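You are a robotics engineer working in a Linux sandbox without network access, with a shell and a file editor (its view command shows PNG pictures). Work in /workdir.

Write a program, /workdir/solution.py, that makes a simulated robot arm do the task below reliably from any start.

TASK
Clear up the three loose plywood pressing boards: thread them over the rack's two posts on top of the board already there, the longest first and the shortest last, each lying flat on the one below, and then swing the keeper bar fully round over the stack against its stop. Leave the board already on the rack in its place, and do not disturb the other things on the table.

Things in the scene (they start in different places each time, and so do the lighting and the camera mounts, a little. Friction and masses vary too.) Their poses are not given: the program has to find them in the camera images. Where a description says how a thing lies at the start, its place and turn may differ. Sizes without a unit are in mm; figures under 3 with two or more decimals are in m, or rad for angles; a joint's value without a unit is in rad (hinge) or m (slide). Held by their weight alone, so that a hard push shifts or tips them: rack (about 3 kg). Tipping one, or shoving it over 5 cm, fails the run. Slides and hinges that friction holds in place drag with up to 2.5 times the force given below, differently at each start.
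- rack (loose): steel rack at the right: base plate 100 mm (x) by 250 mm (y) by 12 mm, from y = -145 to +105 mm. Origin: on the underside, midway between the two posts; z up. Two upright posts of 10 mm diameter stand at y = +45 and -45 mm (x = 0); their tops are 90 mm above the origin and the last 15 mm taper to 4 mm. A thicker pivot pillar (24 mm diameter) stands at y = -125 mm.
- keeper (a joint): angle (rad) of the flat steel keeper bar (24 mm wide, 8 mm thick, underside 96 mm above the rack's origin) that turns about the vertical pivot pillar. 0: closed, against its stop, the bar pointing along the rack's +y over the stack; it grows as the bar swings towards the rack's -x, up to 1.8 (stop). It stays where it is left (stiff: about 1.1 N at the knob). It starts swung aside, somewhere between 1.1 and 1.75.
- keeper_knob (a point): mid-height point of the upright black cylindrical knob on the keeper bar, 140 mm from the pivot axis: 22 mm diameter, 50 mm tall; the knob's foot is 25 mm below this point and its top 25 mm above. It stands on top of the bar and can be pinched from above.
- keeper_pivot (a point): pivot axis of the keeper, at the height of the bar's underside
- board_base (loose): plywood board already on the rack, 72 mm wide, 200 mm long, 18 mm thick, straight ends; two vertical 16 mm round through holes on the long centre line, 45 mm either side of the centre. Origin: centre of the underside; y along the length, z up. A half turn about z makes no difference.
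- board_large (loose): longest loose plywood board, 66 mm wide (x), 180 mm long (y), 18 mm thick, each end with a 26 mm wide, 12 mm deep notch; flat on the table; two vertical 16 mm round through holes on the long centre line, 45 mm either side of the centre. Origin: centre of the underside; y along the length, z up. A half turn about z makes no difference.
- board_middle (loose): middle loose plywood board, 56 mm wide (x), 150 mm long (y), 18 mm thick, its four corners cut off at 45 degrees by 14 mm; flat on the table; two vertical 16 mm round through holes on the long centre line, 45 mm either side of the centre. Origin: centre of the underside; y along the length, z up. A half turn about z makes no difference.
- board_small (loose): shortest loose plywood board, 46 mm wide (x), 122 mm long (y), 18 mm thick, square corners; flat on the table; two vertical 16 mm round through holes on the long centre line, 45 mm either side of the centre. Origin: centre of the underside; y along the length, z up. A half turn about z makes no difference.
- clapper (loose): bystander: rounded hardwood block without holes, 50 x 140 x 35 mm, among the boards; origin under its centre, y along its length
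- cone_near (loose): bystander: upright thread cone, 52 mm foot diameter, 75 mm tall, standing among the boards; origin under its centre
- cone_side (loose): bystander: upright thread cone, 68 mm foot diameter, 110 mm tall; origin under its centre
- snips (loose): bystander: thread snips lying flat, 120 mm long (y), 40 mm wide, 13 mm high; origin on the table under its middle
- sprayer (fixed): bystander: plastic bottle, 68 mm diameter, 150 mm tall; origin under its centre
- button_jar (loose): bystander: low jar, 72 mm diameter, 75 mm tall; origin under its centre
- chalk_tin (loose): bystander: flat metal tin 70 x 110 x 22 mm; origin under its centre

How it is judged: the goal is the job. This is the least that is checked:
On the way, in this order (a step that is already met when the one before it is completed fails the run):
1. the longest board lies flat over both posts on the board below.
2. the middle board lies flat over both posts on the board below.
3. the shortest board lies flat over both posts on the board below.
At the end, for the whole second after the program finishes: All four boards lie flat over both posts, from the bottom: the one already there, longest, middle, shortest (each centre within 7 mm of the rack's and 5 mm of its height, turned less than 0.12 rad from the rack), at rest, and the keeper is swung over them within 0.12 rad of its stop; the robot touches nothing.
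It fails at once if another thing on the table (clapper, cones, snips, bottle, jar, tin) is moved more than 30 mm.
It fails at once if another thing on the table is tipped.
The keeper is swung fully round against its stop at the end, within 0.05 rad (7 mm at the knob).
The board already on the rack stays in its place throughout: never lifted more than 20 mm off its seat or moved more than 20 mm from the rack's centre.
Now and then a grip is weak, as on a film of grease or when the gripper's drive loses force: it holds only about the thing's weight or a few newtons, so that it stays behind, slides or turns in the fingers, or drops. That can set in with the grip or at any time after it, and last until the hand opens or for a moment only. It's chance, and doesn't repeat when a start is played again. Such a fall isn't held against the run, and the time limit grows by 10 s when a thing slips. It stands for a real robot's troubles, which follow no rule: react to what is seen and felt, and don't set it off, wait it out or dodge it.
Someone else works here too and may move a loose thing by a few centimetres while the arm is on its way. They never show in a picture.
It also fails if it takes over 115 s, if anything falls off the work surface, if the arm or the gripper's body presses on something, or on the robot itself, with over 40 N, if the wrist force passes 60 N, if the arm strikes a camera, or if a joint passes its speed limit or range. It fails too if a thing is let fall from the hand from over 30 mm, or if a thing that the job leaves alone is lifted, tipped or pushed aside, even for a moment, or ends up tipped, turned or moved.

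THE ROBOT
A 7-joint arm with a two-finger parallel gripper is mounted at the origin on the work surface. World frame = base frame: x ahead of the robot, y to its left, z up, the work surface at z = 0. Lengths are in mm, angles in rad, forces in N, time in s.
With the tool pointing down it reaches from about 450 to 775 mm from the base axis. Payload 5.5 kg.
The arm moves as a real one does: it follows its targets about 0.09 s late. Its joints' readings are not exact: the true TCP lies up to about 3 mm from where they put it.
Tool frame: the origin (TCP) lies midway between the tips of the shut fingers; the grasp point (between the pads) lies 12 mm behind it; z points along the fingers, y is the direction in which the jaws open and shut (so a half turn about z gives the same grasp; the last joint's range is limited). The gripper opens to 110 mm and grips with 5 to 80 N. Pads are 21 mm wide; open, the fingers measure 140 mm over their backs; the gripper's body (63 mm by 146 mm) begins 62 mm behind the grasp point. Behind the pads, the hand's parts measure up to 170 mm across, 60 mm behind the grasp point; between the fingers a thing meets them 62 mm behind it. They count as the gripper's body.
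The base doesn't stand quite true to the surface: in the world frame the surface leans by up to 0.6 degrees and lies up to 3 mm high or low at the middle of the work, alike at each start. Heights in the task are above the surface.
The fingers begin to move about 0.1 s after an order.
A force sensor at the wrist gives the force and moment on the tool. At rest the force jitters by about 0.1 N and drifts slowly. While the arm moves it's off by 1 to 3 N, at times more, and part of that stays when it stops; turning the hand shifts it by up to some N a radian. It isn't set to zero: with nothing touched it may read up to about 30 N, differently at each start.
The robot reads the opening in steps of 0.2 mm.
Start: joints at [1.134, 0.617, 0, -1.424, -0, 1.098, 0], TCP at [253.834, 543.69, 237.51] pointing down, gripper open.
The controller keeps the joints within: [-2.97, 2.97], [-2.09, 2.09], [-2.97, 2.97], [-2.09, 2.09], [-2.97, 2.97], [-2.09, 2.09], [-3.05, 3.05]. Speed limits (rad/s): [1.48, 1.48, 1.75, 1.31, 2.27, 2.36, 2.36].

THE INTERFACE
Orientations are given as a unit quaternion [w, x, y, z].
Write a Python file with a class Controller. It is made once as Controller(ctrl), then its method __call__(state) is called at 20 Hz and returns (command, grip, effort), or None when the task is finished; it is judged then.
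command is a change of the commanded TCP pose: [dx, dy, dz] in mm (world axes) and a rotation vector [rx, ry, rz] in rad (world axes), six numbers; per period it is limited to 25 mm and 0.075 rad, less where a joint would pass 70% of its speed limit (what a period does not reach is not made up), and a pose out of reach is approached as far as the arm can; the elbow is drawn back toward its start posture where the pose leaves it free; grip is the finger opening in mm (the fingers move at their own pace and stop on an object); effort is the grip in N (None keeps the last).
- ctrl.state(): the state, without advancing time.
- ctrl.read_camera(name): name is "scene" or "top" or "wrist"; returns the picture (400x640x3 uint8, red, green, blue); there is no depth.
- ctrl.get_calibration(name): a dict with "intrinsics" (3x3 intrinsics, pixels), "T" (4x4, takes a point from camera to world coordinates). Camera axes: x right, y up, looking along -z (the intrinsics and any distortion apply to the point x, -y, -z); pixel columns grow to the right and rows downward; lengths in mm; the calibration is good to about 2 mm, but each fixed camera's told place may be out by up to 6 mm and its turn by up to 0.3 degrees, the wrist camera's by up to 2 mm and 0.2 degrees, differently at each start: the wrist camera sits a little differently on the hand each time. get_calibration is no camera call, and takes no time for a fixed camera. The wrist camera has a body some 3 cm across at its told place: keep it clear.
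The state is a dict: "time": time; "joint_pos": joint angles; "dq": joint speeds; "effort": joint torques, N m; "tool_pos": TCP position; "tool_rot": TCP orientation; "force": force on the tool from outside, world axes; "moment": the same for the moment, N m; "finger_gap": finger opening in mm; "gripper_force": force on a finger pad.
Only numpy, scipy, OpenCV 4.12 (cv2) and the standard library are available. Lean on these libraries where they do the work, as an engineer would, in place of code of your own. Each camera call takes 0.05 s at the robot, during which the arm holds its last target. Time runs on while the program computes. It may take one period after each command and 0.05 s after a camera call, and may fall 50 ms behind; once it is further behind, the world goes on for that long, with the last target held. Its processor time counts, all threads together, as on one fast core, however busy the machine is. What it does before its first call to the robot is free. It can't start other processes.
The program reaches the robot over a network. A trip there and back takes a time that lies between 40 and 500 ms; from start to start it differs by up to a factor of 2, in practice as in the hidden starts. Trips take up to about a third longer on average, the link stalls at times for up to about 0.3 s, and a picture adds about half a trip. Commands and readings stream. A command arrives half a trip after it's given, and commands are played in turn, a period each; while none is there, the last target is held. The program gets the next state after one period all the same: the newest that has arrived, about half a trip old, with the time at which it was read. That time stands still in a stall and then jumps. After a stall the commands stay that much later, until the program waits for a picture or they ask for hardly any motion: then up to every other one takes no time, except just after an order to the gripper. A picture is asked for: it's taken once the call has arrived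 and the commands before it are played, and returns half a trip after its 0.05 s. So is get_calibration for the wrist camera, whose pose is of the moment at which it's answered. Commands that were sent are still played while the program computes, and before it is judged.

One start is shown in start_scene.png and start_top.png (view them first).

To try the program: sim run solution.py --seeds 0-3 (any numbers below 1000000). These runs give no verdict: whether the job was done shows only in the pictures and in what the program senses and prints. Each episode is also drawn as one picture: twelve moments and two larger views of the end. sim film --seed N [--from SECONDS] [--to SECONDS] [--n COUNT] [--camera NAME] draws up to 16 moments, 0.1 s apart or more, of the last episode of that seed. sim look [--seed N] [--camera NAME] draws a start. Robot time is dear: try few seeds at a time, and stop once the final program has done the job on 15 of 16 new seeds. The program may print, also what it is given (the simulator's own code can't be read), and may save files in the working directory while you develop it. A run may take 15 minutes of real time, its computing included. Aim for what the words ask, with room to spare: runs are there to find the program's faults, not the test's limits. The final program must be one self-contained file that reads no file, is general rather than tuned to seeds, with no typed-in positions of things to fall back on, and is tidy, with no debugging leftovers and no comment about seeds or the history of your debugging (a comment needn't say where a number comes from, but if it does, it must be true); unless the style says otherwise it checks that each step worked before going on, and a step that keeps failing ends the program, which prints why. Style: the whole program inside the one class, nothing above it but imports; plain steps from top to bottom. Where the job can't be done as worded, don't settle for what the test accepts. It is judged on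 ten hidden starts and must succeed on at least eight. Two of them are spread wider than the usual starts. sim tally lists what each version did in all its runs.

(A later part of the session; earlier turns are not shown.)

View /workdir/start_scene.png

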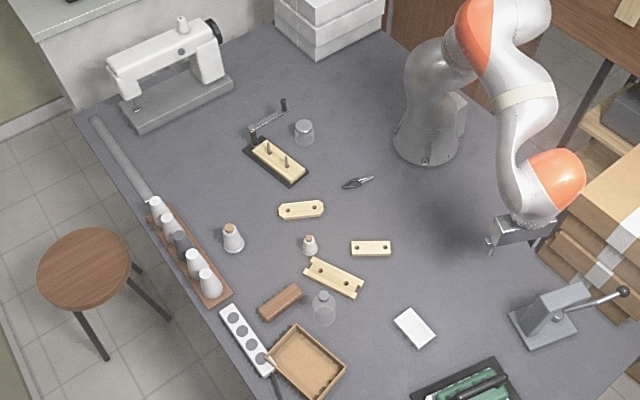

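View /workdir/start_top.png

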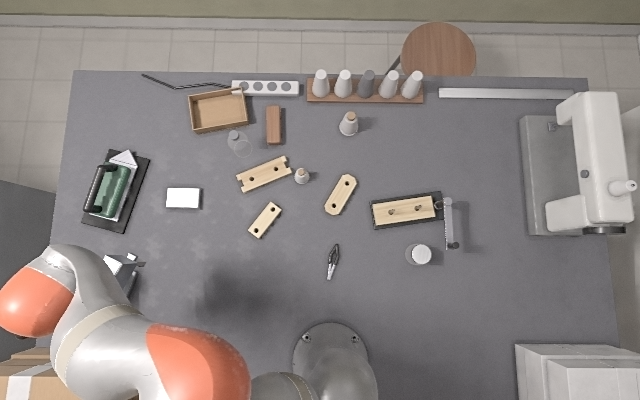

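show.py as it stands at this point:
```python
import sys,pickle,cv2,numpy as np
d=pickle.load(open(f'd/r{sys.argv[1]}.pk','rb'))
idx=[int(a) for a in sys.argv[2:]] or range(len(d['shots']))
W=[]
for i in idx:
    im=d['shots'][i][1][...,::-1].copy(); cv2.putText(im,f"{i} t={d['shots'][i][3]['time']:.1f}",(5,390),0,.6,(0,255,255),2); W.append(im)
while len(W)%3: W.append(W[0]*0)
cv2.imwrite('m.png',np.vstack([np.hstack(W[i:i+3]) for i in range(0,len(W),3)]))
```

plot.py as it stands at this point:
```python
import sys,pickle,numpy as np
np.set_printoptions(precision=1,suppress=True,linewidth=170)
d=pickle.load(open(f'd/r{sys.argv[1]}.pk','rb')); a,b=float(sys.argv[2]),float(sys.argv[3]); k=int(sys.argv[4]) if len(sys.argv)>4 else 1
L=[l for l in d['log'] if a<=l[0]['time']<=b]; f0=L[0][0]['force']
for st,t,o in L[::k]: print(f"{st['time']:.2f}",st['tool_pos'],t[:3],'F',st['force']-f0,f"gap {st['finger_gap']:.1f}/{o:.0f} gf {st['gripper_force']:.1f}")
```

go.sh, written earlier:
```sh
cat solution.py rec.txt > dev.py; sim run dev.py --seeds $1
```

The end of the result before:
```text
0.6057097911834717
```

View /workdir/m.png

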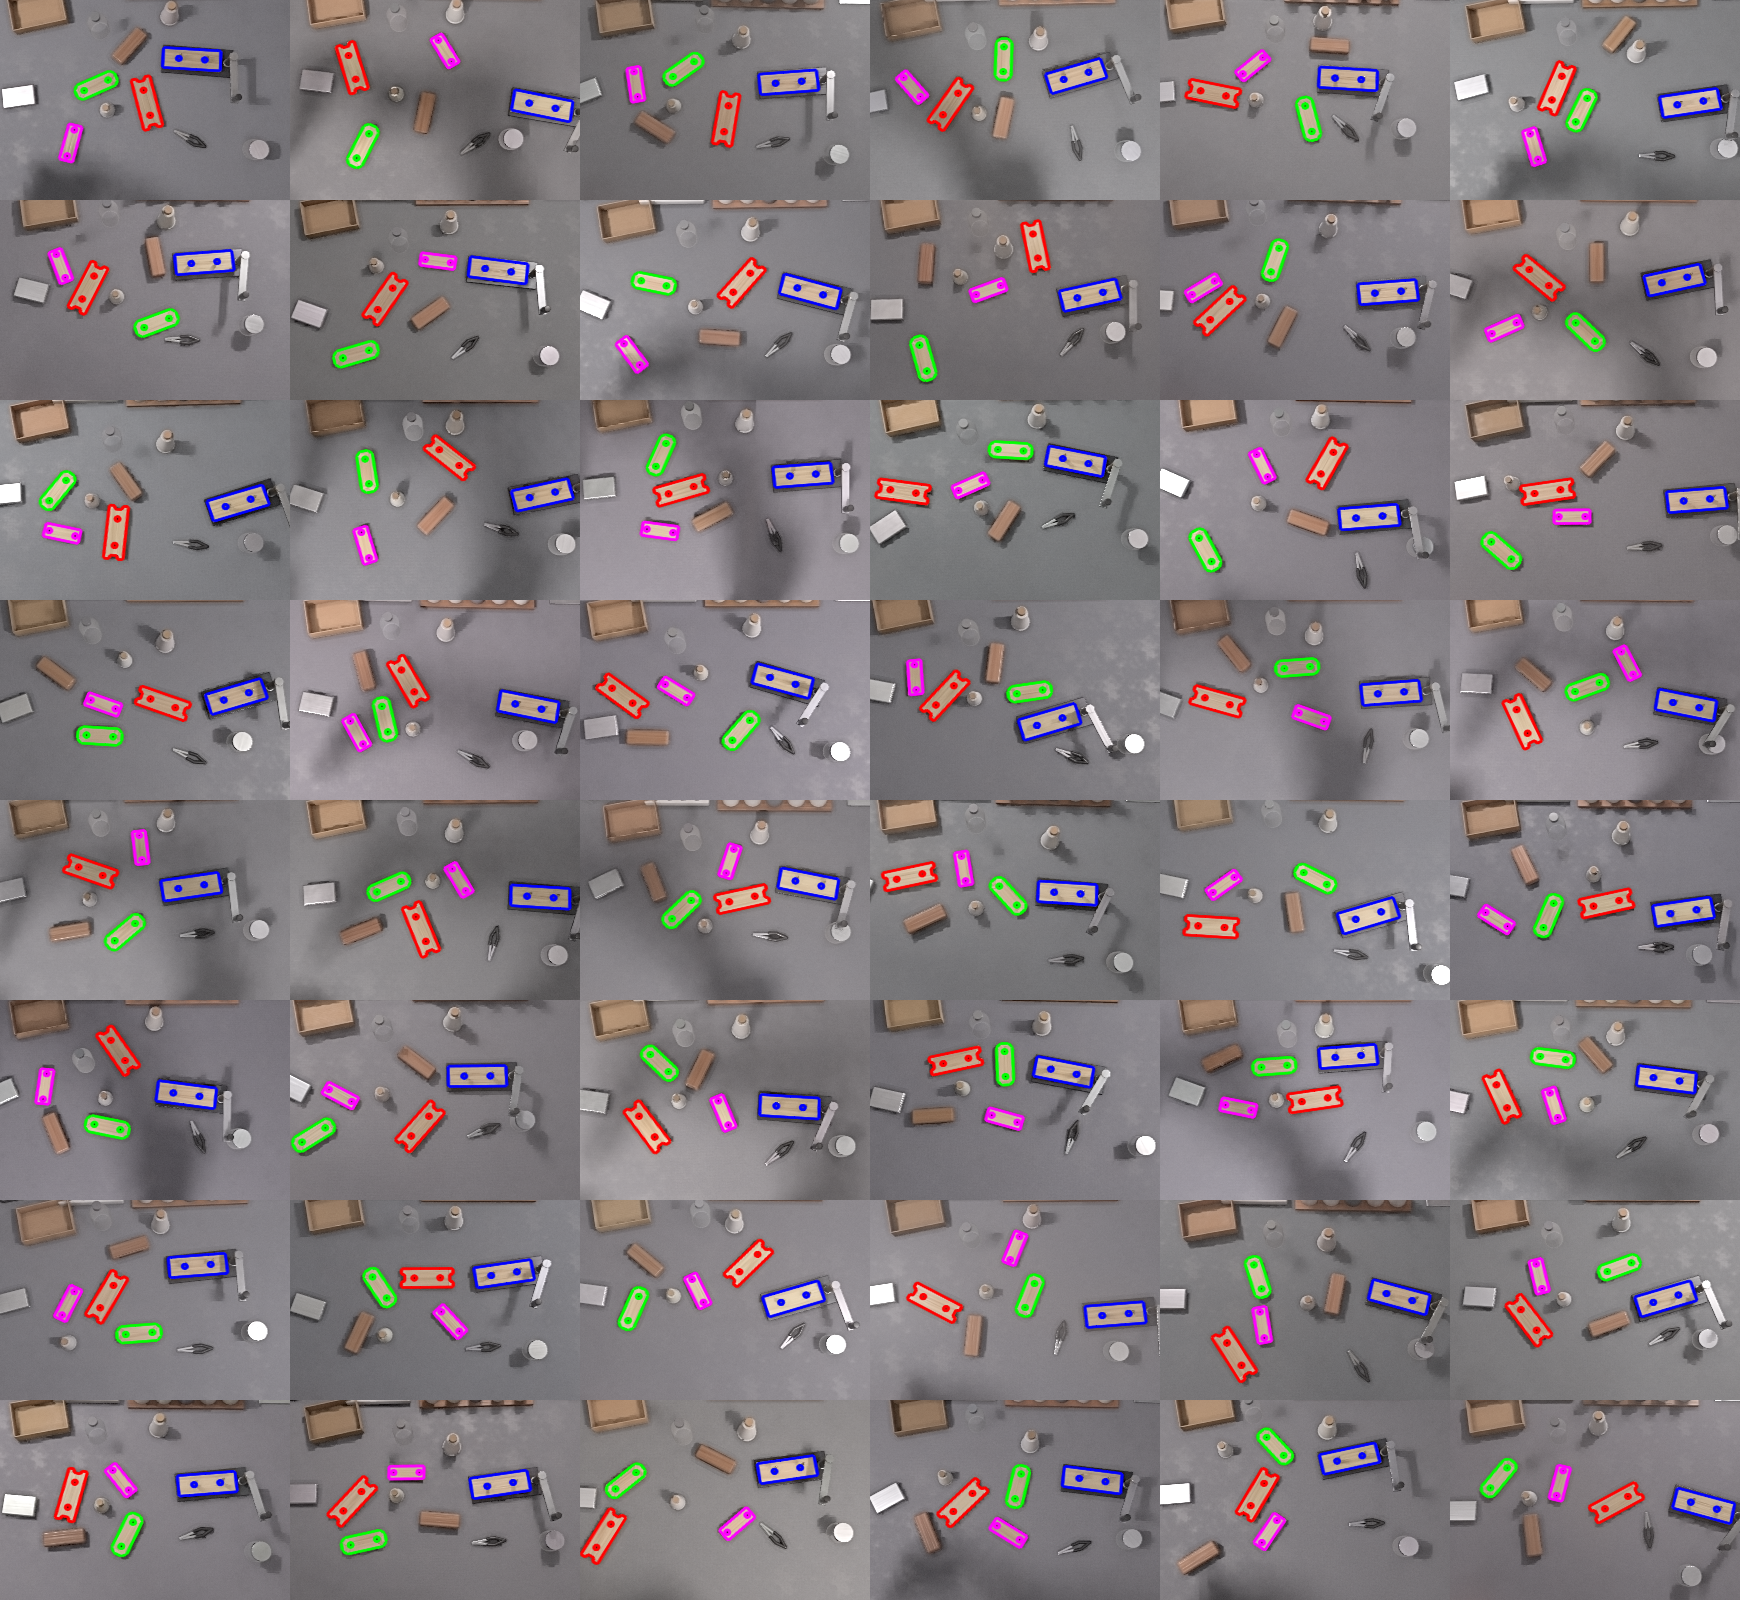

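```bash
cd /workdir; cat > inj2.txt <<'E'

_Rec = Controller
class Controller(_Rec):
    once = {'held', 'rack', 'board'}
    def find_held(s, view, name, g):
        if name == 'large' and 'held' in s.once:
            s.once.remove('held'); print('FAKE slip'); return None
        return super().find_held(view, name, g)
    def line_up(s, name, g):
        if name == 'small' and 'rack' in s.once:
            s.once.remove('rack'); print('FAKE rack'); d = [-22, 25, 0, 0, 0, .1]
            s.rack = s.compose(s.rack, d); s.rack_wood = s.compose(s.rack_wood, d)
        return (yield from super().line_up(name, g))
    def choose_grip(s, view, name, b):
        if name == 'middle' and 'board' in s.once:
            s.once.remove('board'); print('FAKE board'); b = s.compose(b, [12, 22, 0, 0, 0, .1])
        return super().choose_grip(view, name, b)
E
cat solution.py rec.txt inj2.txt > dev2.py; sim run dev2.py --seeds 12 | grep -v tip; sh go.sh 53,62,41,21,44 > out.txt;  grep -Ev "tip|stack \[|\] (base|large|middle|small) \[|done" out.txt
```

```text
seed 12: ran (108.42 s, 2.32 s of it while the program computed)
  peaks (forces smoothed over 0.04 s; joint_speed as a share of its limit): {'wrist_N': 27.04, 'joint_speed': 0.64}
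  printed:
    [  0.6 s] keeper 1.684 1.17 knob 0.25 next 0.94 bar 1.676 0.93 0.41
    [  0.6 s] finding the boards: done
    saved 328690
    [  5.3 s] stack [ 556.704 -265.556   12.879    0.       0.      -0.198] 43.8 0.96
    [  5.3 s] measuring the rack: done
    [  7.7 s] large [433.579  76.119   2.276  -0.007  -0.025   2.737] 0 1.00
    [  9.4 s] large [433.825  76.258   1.221  -0.003  -0.02    2.738] 0 0.99
    FAKE slip
    [ 22.7 s] stacking the large board: put down for a fresh grip
    [ 24.5 s] large [433.569  75.921   2.406  -0.006  -0.032   2.737] 0 1.00
    [ 26.2 s] large [433.861  76.099   1.147  -0.003  -0.027   2.737] 0 0.98
    [ 32.6 s] slip [-0.022  0.034 -0.445  0.001  0.    -0.001] [-0.013  0.021 -0.389  0.     0.    -0.001] 0.96
    [ 32.6 s] stack [ 555.413 -266.233   12.879    0.       0.      -0.202] 23.2 0.90
    [ 39.0 s] touch [-4.481  1.225 13.596] -1.31
    [ 41.0 s] stack [ 556.791 -265.514   12.878    0.       0.      -0.198] 28.7 0.96
    [ 41.0 s] holes [ 0.   0.  46.5] 0.66
    [ 41.0 s] stacking the large board: done
    [ 42.8 s] middle [614.057   6.205   2.12   -0.008  -0.017   2.446] 0 0.99
    FAKE board
    [ 44.6 s] middle [613.348   5.71    2.366   0.034  -0.017   2.446] 0 0.97
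    [ 44.6 s] stacking the middle board: it has been moved
    [ 46.6 s] middle [613.998   6.28    2.     -0.011  -0.022   2.446] 0 1.00
    [ 48.3 s] middle [614.049   6.425   1.041  -0.003  -0.03    2.445] 0 1.00
    [ 52.5 s] stacking the middle board: it slipped from the fingers
    [ 53.9 s] middle [614.007   6.167   2.138  -0.008  -0.023   2.446] 0 1.00
    [ 55.6 s] middle [614.015   6.28    1.01   -0.003  -0.03    2.445] 0 1.00
    [ 64.0 s] slip [-0.083 -0.089 -0.011 -0.008  0.    -0.   ] [-0.161 -0.048 -0.395 -0.     0.    -0.002] 0.96
    [ 64.0 s] stack [ 556.249 -266.308   12.879    0.       0.      -0.199] 26.4 0.92
    [ 69.8 s] touch [-4.408  1.646 12.389] -1.35
    [ 71.9 s] stack [ 557.108 -265.577   12.878    0.       0.      -0.198] 28.7 0.97
    [ 71.9 s] holes [ 0.   0.  64.5] 0.68
    [ 71.9 s] stacking the middle board: done
    [ 75.1 s] small [362.275 288.187   2.237   0.011  -0.018   1.401] 0 0.96
    [ 76.8 s] small [361.985 289.321   1.346   0.01   -0.077   1.401] 0 0.97
    FAKE rack
    [ 84.5 s] slip [-0.083  0.159  0.159 -0.003 -0.    -0.003] [-0.103  0.189  0.036 -0.     0.    -0.003] 0.88
    [ 84.5 s] stack [ 556.392 -266.324   12.879   -0.       0.      -0.199] 27.3 0.94
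    [ 85.7 s] slip [ 0.076  0.221  0.795 -0.017 -0.     0.001] [-0.055  0.279  0.074 -0.    -0.    -0.002] 0.94
    [ 85.7 s] stack [ 556.503 -266.787   12.879   -0.       0.      -0.198] 28.9 0.92
    [ 90.8 s] touch [-3.111  0.644 12.264] -1.12
    [ 92.7 s] stack [ 557.02  -265.82    12.878    0.       0.      -0.198] 32.2 1.00
    [ 92.7 s] holes [ 0.  -1.  82.5] 0.77
    [ 92.7 s] stacking the small board: done
    [ 95.5 s] stack [ 557.857 -267.339   12.879   -0.       0.      -0.198] 24.6 0.88
    [ 95.5 s] keeper 1.688 1.42 knob 0.67 next 0.49 bar 1.688 0.75 0.44
    [104.6 s] stop [-4.185  0.349  1.86 ] [ -0.244  14.831 123.966  -0.      0.      3.131]
    [106.8 s] stack [ 557.471 -266.458   12.879   -0.      -0.      -0.202] 29.0 0.72
    [106.8 s] keeper 0.004 1.39 knob 0.60 next 0.62 bar 0.004 0.79 0.48
    [106.8 s] closing the keeper: done
    saved 328690
seed 12 drawn, picture: /workdir/pics/film_17_12.png
1 run
seed 53: ran (94.61 s, 3.47 s of it while the program computed)
  peaks (forces smoothed over 0.04 s; joint_speed as a share of its limit): {'wrist_N': 24.66, 'joint_speed': 0.46}
  printed:
    [  0.6 s] keeper 1.760 0.85 knob -0.11 next 0.47 bar 1.756 0.97 0.39
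    saved 340204
    [ 15.8 s] slip [-0.141 -0.038 -0.312  0.004  0.     0.   ] [-0.093 -0.087 -0.082  0.     0.     0.001] 0.96
    [ 16.7 s] slip [-0.17  -0.01  -0.38   0.006 -0.    -0.   ] [-0.112 -0.084 -0.043  0.     0.     0.001] 0.97
    [ 17.6 s] slip [-0.181 -0.03  -0.351  0.005 -0.     0.   ] [-0.117 -0.098 -0.074  0.     0.     0.001] 0.96
    [ 25.3 s] stacking the large board: put down for a fresh grip
    [ 35.7 s] slip [-0.174 -0.027 -0.276  0.004 -0.    -0.   ] [-0.123 -0.074 -0.059  0.     0.     0.001] 0.97
    [ 36.5 s] slip [-0.169 -0.015 -0.328  0.006  0.    -0.   ] [-0.118 -0.083 -0.038  0.     0.     0.001] 0.97
    [ 37.4 s] slip [-0.172 -0.014 -0.31   0.005  0.    -0.   ] [-0.13  -0.073 -0.036  0.     0.     0.001] 0.97
    [ 45.1 s] stacking the large board: put down for a fresh grip
    [ 55.5 s] slip [-0.204 -0.012 -0.338  0.006  0.    -0.   ] [-0.144 -0.087 -0.013  0.     0.     0.001] 0.97
    [ 56.4 s] slip [-0.171 -0.017 -0.331  0.006  0.    -0.   ] [-0.109 -0.087 -0.008  0.     0.     0.001] 0.96
    [ 57.3 s] slip [-0.143 -0.029 -0.226  0.004  0.     0.   ] [-0.094 -0.083  0.015  0.     0.     0.001] 0.97
    [ 65.0 s] stacking the large board: put down for a fresh grip
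    [ 75.5 s] slip [-0.158 -0.013 -0.373  0.006  0.     0.   ] [-0.102 -0.083 -0.052  0.     0.     0.001] 0.96
    [ 76.3 s] slip [-0.181 -0.007 -0.439  0.006  0.    -0.   ] [-0.119 -0.084 -0.115  0.     0.     0.001] 0.96
    [ 77.2 s] slip [-0.171  0.006 -0.443  0.007  0.     0.   ] [-0.114 -0.075 -0.058  0.     0.     0.001] 0.96
    [ 85.4 s] stacking the large board: put down for a fresh grip
    [ 93.1 s] stacking the large board: it slipped from the fingers
    [ 93.1 s] stopped: stacking the large board failed 5 times
    saved 340204
seed 62: ran (75.03 s, 2.59 s of it while the program computed)
  peaks (forces smoothed over 0.04 s; joint_speed as a share of its limit): {'wrist_N': 21.95, 'joint_speed': 0.65}; upsets: ['board_large was moved 25 mm at 3.5 s']
  printed:
    [  0.6 s] keeper 1.644 1.43 knob 0.62 next 0.59 bar 1.640 0.81 0.37
    saved 337266
    [ 14.9 s] slip [-0.444  0.125 -0.105 -0.    -0.    -0.   ] [-0.434  0.125 -0.094 -0.    -0.    -0.   ] 0.93
    [ 21.2 s] touch [-2.086  0.116  7.32 ] -0.69
    [ 23.1 s] holes [ 1.   1.  49.5] 0.40
    [ 32.8 s] slip [-0.219 -0.111  0.946 -0.02  -0.     0.005] [-0.387 -0.04   0.07  -0.     0.     0.001] 0.98
    [ 38.4 s] touch [-1.806  0.159  6.242] -0.84
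    [ 40.3 s] holes [ 0.   0.  64.5] 0.49
    [ 52.4 s] slip [-0.276  0.346  0.78  -0.014 -0.     0.001] [-0.357  0.414  0.102 -0.     0.    -0.   ] 0.98
    [ 57.6 s] touch [-3.666  0.146 12.102] -0.56
    [ 59.8 s] holes [ 0.   1.  85.5] 0.53
    [ 62.6 s] keeper 1.652 0.97 knob 0.37 next 0.52 bar 1.664 0.71 0.43
    [ 71.8 s] stop [-4.459  0.41   2.571] [  2.401  15.093 123.893   0.     -0.      3.116]
    [ 73.4 s] keeper -0.004 1.49 knob 0.79 next 0.52 bar 0.000 0.71 0.37
    saved 337266
seed 41: stopped at 115.01 s: out of time (115.01 s, 2.68 s of it while the program computed)
  peaks (forces smoothed over 0.04 s; joint_speed as a share of its limit): {'wrist_N': 23.77, 'joint_speed': 0.63}; upsets: ['board_large was moved 15 mm at 3.4 s']
  printed:
    [  0.6 s] keeper 1.324 1.27 knob 0.46 next 0.43 bar 1.316 0.82 0.31
    saved 310197
    [ 16.6 s] slip [ 0.238  0.049  0.063 -0.006  0.     0.001] [ 0.218  0.089 -0.161 -0.     0.     0.   ] 0.99
    [ 23.0 s] touch [-2.602  0.39  10.554] -0.84
    [ 25.1 s] holes [ 0.  0. 48.] 0.72
    [ 37.9 s] slip [ 0.28  -0.17   0.515 -0.017  0.     0.003] [ 0.119 -0.055 -0.265 -0.     0.    -0.   ] 0.94
    [ 43.6 s] touch [-2.963  0.218 12.224] -1.34
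    [ 45.5 s] holes [ 0.   0.  64.5] 0.77
    [ 56.2 s] slip [ 0.261 -1.526  5.155 -0.117  0.     0.001] [ 0.261 -1.526  5.155 -0.117  0.     0.001] 0.91
    [ 63.8 s] stacking the small board: put down for a fresh grip
    [ 74.0 s] slip [ 0.432 -1.534  4.996 -0.113  0.     0.005] [ 0.432 -1.534  4.996 -0.113  0.     0.005] 0.85
    [ 81.4 s] stacking the small board: put down for a fresh grip
    [ 91.7 s] slip [ 0.296 -1.572  5.172 -0.119  0.     0.002] [ 0.296 -1.572  5.172 -0.119  0.     0.002] 0.86
    [ 99.5 s] stacking the small board: put down for a fresh grip
    [110.0 s] slip [ 0.297  0.267  0.423 -0.004  0.     0.002] [ 0.249  0.271  0.2   -0.     0.     0.001] 0.94
seed 21: ran (74.38 s, 2.73 s of it while the program computed)
  peaks (forces smoothed over 0.04 s; joint_speed as a share of its limit): {'wrist_N': 24.0, 'joint_speed': 0.69}
  printed:
    [  0.6 s] keeper 1.736 1.37 knob 0.64 next 0.47 bar 1.740 0.74 0.48
    saved 342057
    [ 14.7 s] slip [ 0.296 -0.013 -0.091  0.001 -0.    -0.   ] [ 0.232 -0.07  -0.07   0.    -0.    -0.001] 0.96
    [ 20.9 s] touch [-2.786  0.781  9.056] -0.80
    [ 22.8 s] holes [ 0.  0. 45.] 0.76
    [ 35.8 s] slip [ 0.435 -0.051  0.586 -0.015  0.     0.004] [ 0.282  0.019  0.041 -0.     0.     0.001] 1.00
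    [ 41.5 s] touch [-2.338  0.876 10.633] -1.11
    [ 43.4 s] holes [ 0.   0.  64.5] 0.77
    [ 53.0 s] slip [ 0.386  0.301  0.761 -0.01  -0.     0.001] [ 0.349  0.345  0.376 -0.     0.     0.   ] 0.98
    [ 58.0 s] touch [-1.985  1.157  9.111] -0.61
    [ 59.8 s] holes [ 0.   0.  82.5] 0.77
    [ 62.6 s] keeper 1.744 1.01 knob 0.31 next 0.48 bar 1.740 0.75 0.46
    [ 71.0 s] stop [-4.476  1.416  2.855] [  0.233  14.779 123.892   0.     -0.      3.131]
    [ 72.7 s] keeper 0.000 1.64 knob 0.87 next 0.68 bar 0.000 0.77 0.43
    saved 342057
seed 44: ran (82.61 s, 3.02 s of it while the program computed)
  peaks (forces smoothed over 0.04 s; joint_speed as a share of its limit): {'wrist_N': 23.86, 'joint_speed': 0.67}
  printed:
    [  0.6 s] keeper 1.536 1.26 knob 0.71 next 0.65 bar 1.532 0.56 0.35
    saved 339083
    [ 17.6 s] slip [-1.045 -0.008 -2.907 -0.013  0.     0.001] [-1.095  0.169 -3.596 -0.     0.     0.   ] 0.95
    [ 24.1 s] touch [-1.547 -0.358  8.764] -1.41
    [ 26.4 s] holes [ 0.  0. 48.] 0.66
    [ 39.8 s] slip [-1.037  0.467  0.525 -0.015  0.     0.002] [-1.112  0.541 -0.001 -0.     0.     0.001] 1.00
    [ 45.6 s] touch [-4.127  2.178 16.771] -1.34
    [ 47.5 s] holes [ 0. -1. 63.] 0.71
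    [ 60.8 s] slip [-1.047  0.319  1.321 -0.025  0.     0.001] [-1.116  0.404  0.278 -0.     0.    -0.001] 0.96
    [ 65.9 s] touch [-4.323  1.53  12.512] -0.83
    [ 67.7 s] holes [-1.  -1.  82.5] 0.67
    [ 70.7 s] keeper 1.552 1.48 knob 0.66 next 0.61 bar 1.552 0.82 0.51
    [ 79.2 s] stop [-4.372 -1.287  1.74 ] [  1.688  14.968 123.941   0.      0.      3.122]
    [ 80.9 s] keeper 0.000 1.59 knob 0.81 next 0.72 bar -0.004 0.79 0.43
    saved 339083
seed 21 drawn, picture: /workdir/pics/film_22_21.png
seed 41 drawn, picture: /workdir/pics/film_22_41.png
seed 44 drawn, picture: /workdir/pics/film_22_44.png
seed 53 drawn, picture: /workdir/pics/film_22_53.png
seed 62 drawn, picture: /workdir/pics/film_22_62.png
5 run
```

```bash
cd /workdir; sed -n '/^seed 53/,/25.3 s/p' out.txt; python3 show.py 340204 1 4 5; cp m.png a.png;  python3 show.py 310197 10 11 12; cp m.png b.png; python3 show.py 337266 5 14 15; python3 -c "
import cv2,numpy as np
cv2.imwrite('m.png',np.vstack([cv2.imread(f) for f in ('a.png','b.png','m.png')]))"; sim tally | tail -3; python3 plot.py 339083 13.2 17.7 2
```

View /workdir/m.png

```text
seed 53: ran (94.61 s, 3.47 s of it while the program computed)
  peaks (forces smoothed over 0.04 s; joint_speed as a share of its limit): {'wrist_N': 24.66, 'joint_speed': 0.46}
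  printed:
    [  0.6 s] keeper 1.760 0.85 knob -0.11 next 0.47 bar 1.756 0.97 0.39
    [  0.6 s] finding the boards: done
    saved 340204
    [  4.8 s] stack [ 431.235 -101.796   10.664    0.       0.       0.254] 42.2 0.96
    [  4.8 s] tip [  0.75 -45.75  90.  ] 0.40
    [  4.8 s] tip [ 1.   43.75 90.  ] 0.29
    [  4.8 s] measuring the rack: done
    [  7.1 s] large [530.709 254.538   0.431   0.005   0.014   0.835] 0 1.00
    [  8.8 s] large [530.984 254.85   -0.34    0.006  -0.002   0.835] 0 1.00
    [ 15.8 s] slip [-0.141 -0.038 -0.312  0.004  0.     0.   ] [-0.093 -0.087 -0.082  0.     0.     0.001] 0.96
    [ 15.8 s] stack [ 375.235 -169.796   10.664    0.       0.      -0.106] 0.0 0.00
    [ 16.7 s] slip [-0.17  -0.01  -0.38   0.006 -0.    -0.   ] [-0.112 -0.084 -0.043  0.     0.     0.001] 0.97
    [ 16.7 s] stack [ 375.235 -169.796   10.664    0.       0.      -0.106] 0.0 0.00
    [ 17.6 s] slip [-0.181 -0.03  -0.351  0.005 -0.     0.   ] [-0.117 -0.098 -0.074  0.     0.     0.001] 0.96
    [ 17.6 s] stack [ 375.235 -169.796   10.664    0.       0.      -0.106] 0.0 0.00
    [ 25.3 s] stacking the large board: put down for a fresh grip
seed 53 drawn, picture: /workdir/pics/film_22_53.png
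seed 62 drawn, picture: /workdir/pics/film_22_62.png
5 run
version 9, dev2.py: 1 runs, on seeds 12; peak wrist force 27 N, highest fall 0 mm, largest shift of a thing to be left alone 0 mm
version 10, dev.py: 5 runs, on seeds 21,41,44,53,62; peak wrist force 25 N, highest fall 0 mm, largest shift of a thing to be left alone 0 mm
The program as it stands hasn't run.
13.24 [425.8 135.5   8.5] [425.8 135.6   8.5] F [0. 0. 0.] gap 82.0/54 gf 0.0
13.34 [425.8 135.5   8.5] [425.8 135.6   8.5] F [-0.1  0.1  0.3] gap 82.0/54 gf 0.0
13.44 [425.8 135.5   8.5] [425.8 135.6   8.5] F [-0.1  0.2  0.3] gap 75.2/54 gf 0.0
13.54 [425.8 135.6   8.5] [425.8 135.6   8.5] F [0.1 0.2 0.2] gap 65.8/54 gf 12.0
13.64 [425.8 135.5   8.5] [425.8 135.6  11.8] F [-0.1  0.1  0.1] gap 65.8/54 gf 12.0
13.74 [425.8 135.5   8.5] [425.8 135.6  20.9] F [-0.1  0.4  0.1] gap 65.8/54 gf 12.0
13.84 [425.7 135.5   9. ] [425.8 135.6  34.3] F [-0.2  0.1 -2.2] gap 65.8/54 gf 12.0
13.94 [425.6 135.5  13.5] [425.8 135.6  50.6] F [-0.3 -0.1 -1.9] gap 65.8/54 gf 12.0
14.04 [425.6 135.5  23.2] [425.8 135.6  68.2] F [-0.4 -0.7 -2.1] gap 65.8/54 gf 12.0
14.14 [425.7 135.5  37. ] [425.8 135.6  85.9] F [ 0.3  0.1 -2.7] gap 65.8/54 gf 12.0
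14.24 [425.8 135.5  53.4] [425.8 135.6 102.2] F [-0.9  0.1 -1.9] gap 65.8/54 gf 12.0
14.34 [425.8 135.5  71.1] [425.8 135.6 115.6] F [ 0.1 -0.5 -1. ] gap 65.8/54 gf 12.0
14.44 [425.9 135.6  88.5] [425.8 135.6 124.7] F [ 0.1 -0.6 -1.3] gap 65.8/54 gf 12.0
14.54 [425.9 135.6 104.3] [425.8 135.6 128. ] F [ 0.1 -0.1 -0.8] gap 65.8/54 gf 12.0
14.64 [425.9 135.6 116.9] [426.4 133.8 128. ] F [ 0.1  0.3 -0.4] gap 65.8/54 gf 12.0
14.74 [425.9 135.6 125. ] [428.  128.7 128. ] F [-0.1  0.3  0.9] gap 65.8/54 gf 12.0
14.83 [426.  135.4 127.7] [430.4 120.6 128. ] F [-0.3  0.5 -0.6] gap 65.8/54 gf 12.0
14.94 [426.6 132.9 128. ] [433.4 109.6 128. ] F [-0.5  1.1 -1.2] gap 65.8/54 gf 12.0
15.04 [428.4 127.3 128. ] [436.6  96.1 128. ] F [-0.4  0.9 -1.3] gap 65.8/54 gf 12.0
15.14 [430.9 118.7 128. ] [439.9  80.2 128. ] F [-0.9  0.8 -1. ] gap 65.8/54 gf 12.0
15.23 [433.7 108.4 128. ] [442.9  62.3 128. ] F [-0.1  0.9 -0.1] gap 65.8/54 gf 12.0
15.33 [436.9  94.7 128. ] [445.3  42.6 128. ] F [ 0.4  0.9 -1. ] gap 65.8/54 gf 12.0
15.43 [440.1  78.7 128. ] [447.   21.4 128. ] F [-0.5  0.3 -1.4] gap 65.8/54 gf 12.0
15.54 [443.3  59.  127.9] [447.6  -0.8 128. ] F [ 0.4  1.4 -1.5] gap 65.8/54 gf 12.0
15.64 [445.6  39.1 127.9] [447.1 -23.9 128. ] F [-0.9  1.3 -1.2] gap 65.8/54 gf 12.0
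15.74 [447.1  17.8 128. ] [445.3 -47.3 128. ] F [-0.2  1.8 -1.9] gap 65.8/54 gf 12.0
15.84 [447.5  -4.6 128. ] [442.3 -70.8 128. ] F [-1.4  1.7 -1.3] gap 65.8/54 gf 12.0
15.94 [446.8 -27.7 127.9] [438.1 -93.9 128. ] F [ 0.3  1.9 -0.8] gap 65.8/54 gf 12.0
16.04 [444.9 -51.1 128. ] [ 432.8 -116.3  128. ] F [-0.1  1.9 -1.2] gap 65.8/54 gf 12.0
16.14 [441.7 -74.6 128. ] [ 426.6 -137.8  128. ] F [-0.5  1.5 -1.2] gap 65.8/54 gf 12.0
16.24 [437.3 -97.5 128. ] [ 419.7 -157.9  128. ] F [-0.6  3.1 -0.8] gap 65.8/54 gf 11.8
16.34 [ 431.9 -119.8  127.9] [ 412.4 -176.4  128. ] F [-1.1  2.2 -1.1] gap 65.8/54 gf 12.0
16.44 [ 425.5 -141.   128. ] [ 405. -193.  128.] F [-0.9  1.9 -1.1] gap 65.8/54 gf 12.0
16.54 [ 418.6 -160.9  128. ] [ 397.8 -207.6  128. ] F [-2.   2.5 -1.9] gap 65.8/54 gf 12.0
16.64 [ 411.2 -179.1  128. ] [ 391.2 -219.9  128. ] F [-1.8  1.9 -1.5] gap 65.8/54 gf 12.0
16.74 [ 403.8 -195.4  127.9] [ 385.5 -229.8  128. ] F [-1.3  2.9 -0.7] gap 65.8/54 gf 12.0
16.84 [ 396.7 -209.6  128. ] [ 381.1 -237.1  128. ] F [-2.3  2.  -0.9] gap 65.8/54 gf 12.0
16.94 [ 390.2 -221.5  127.9] [ 378.3 -241.7  128. ] F [-1.3  2.4 -0.3] gap 65.8/54 gf 12.0
17.04 [ 384.8 -231.   128. ] [ 377.3 -243.2  128. ] F [-2.8  1.6 -2. ] gap 65.8/54 gf 12.0
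17.14 [ 380.6 -237.9  128. ] [ 377.3 -243.2  128. ] F [-3.2  2.4 -1. ] gap 65.8/54 gf 12.0
17.24 [ 378.1 -241.9  127.9] [ 377.3 -243.2  128. ] F [-3.5  2.  -1.9] gap 65.8/54 gf 12.0
```

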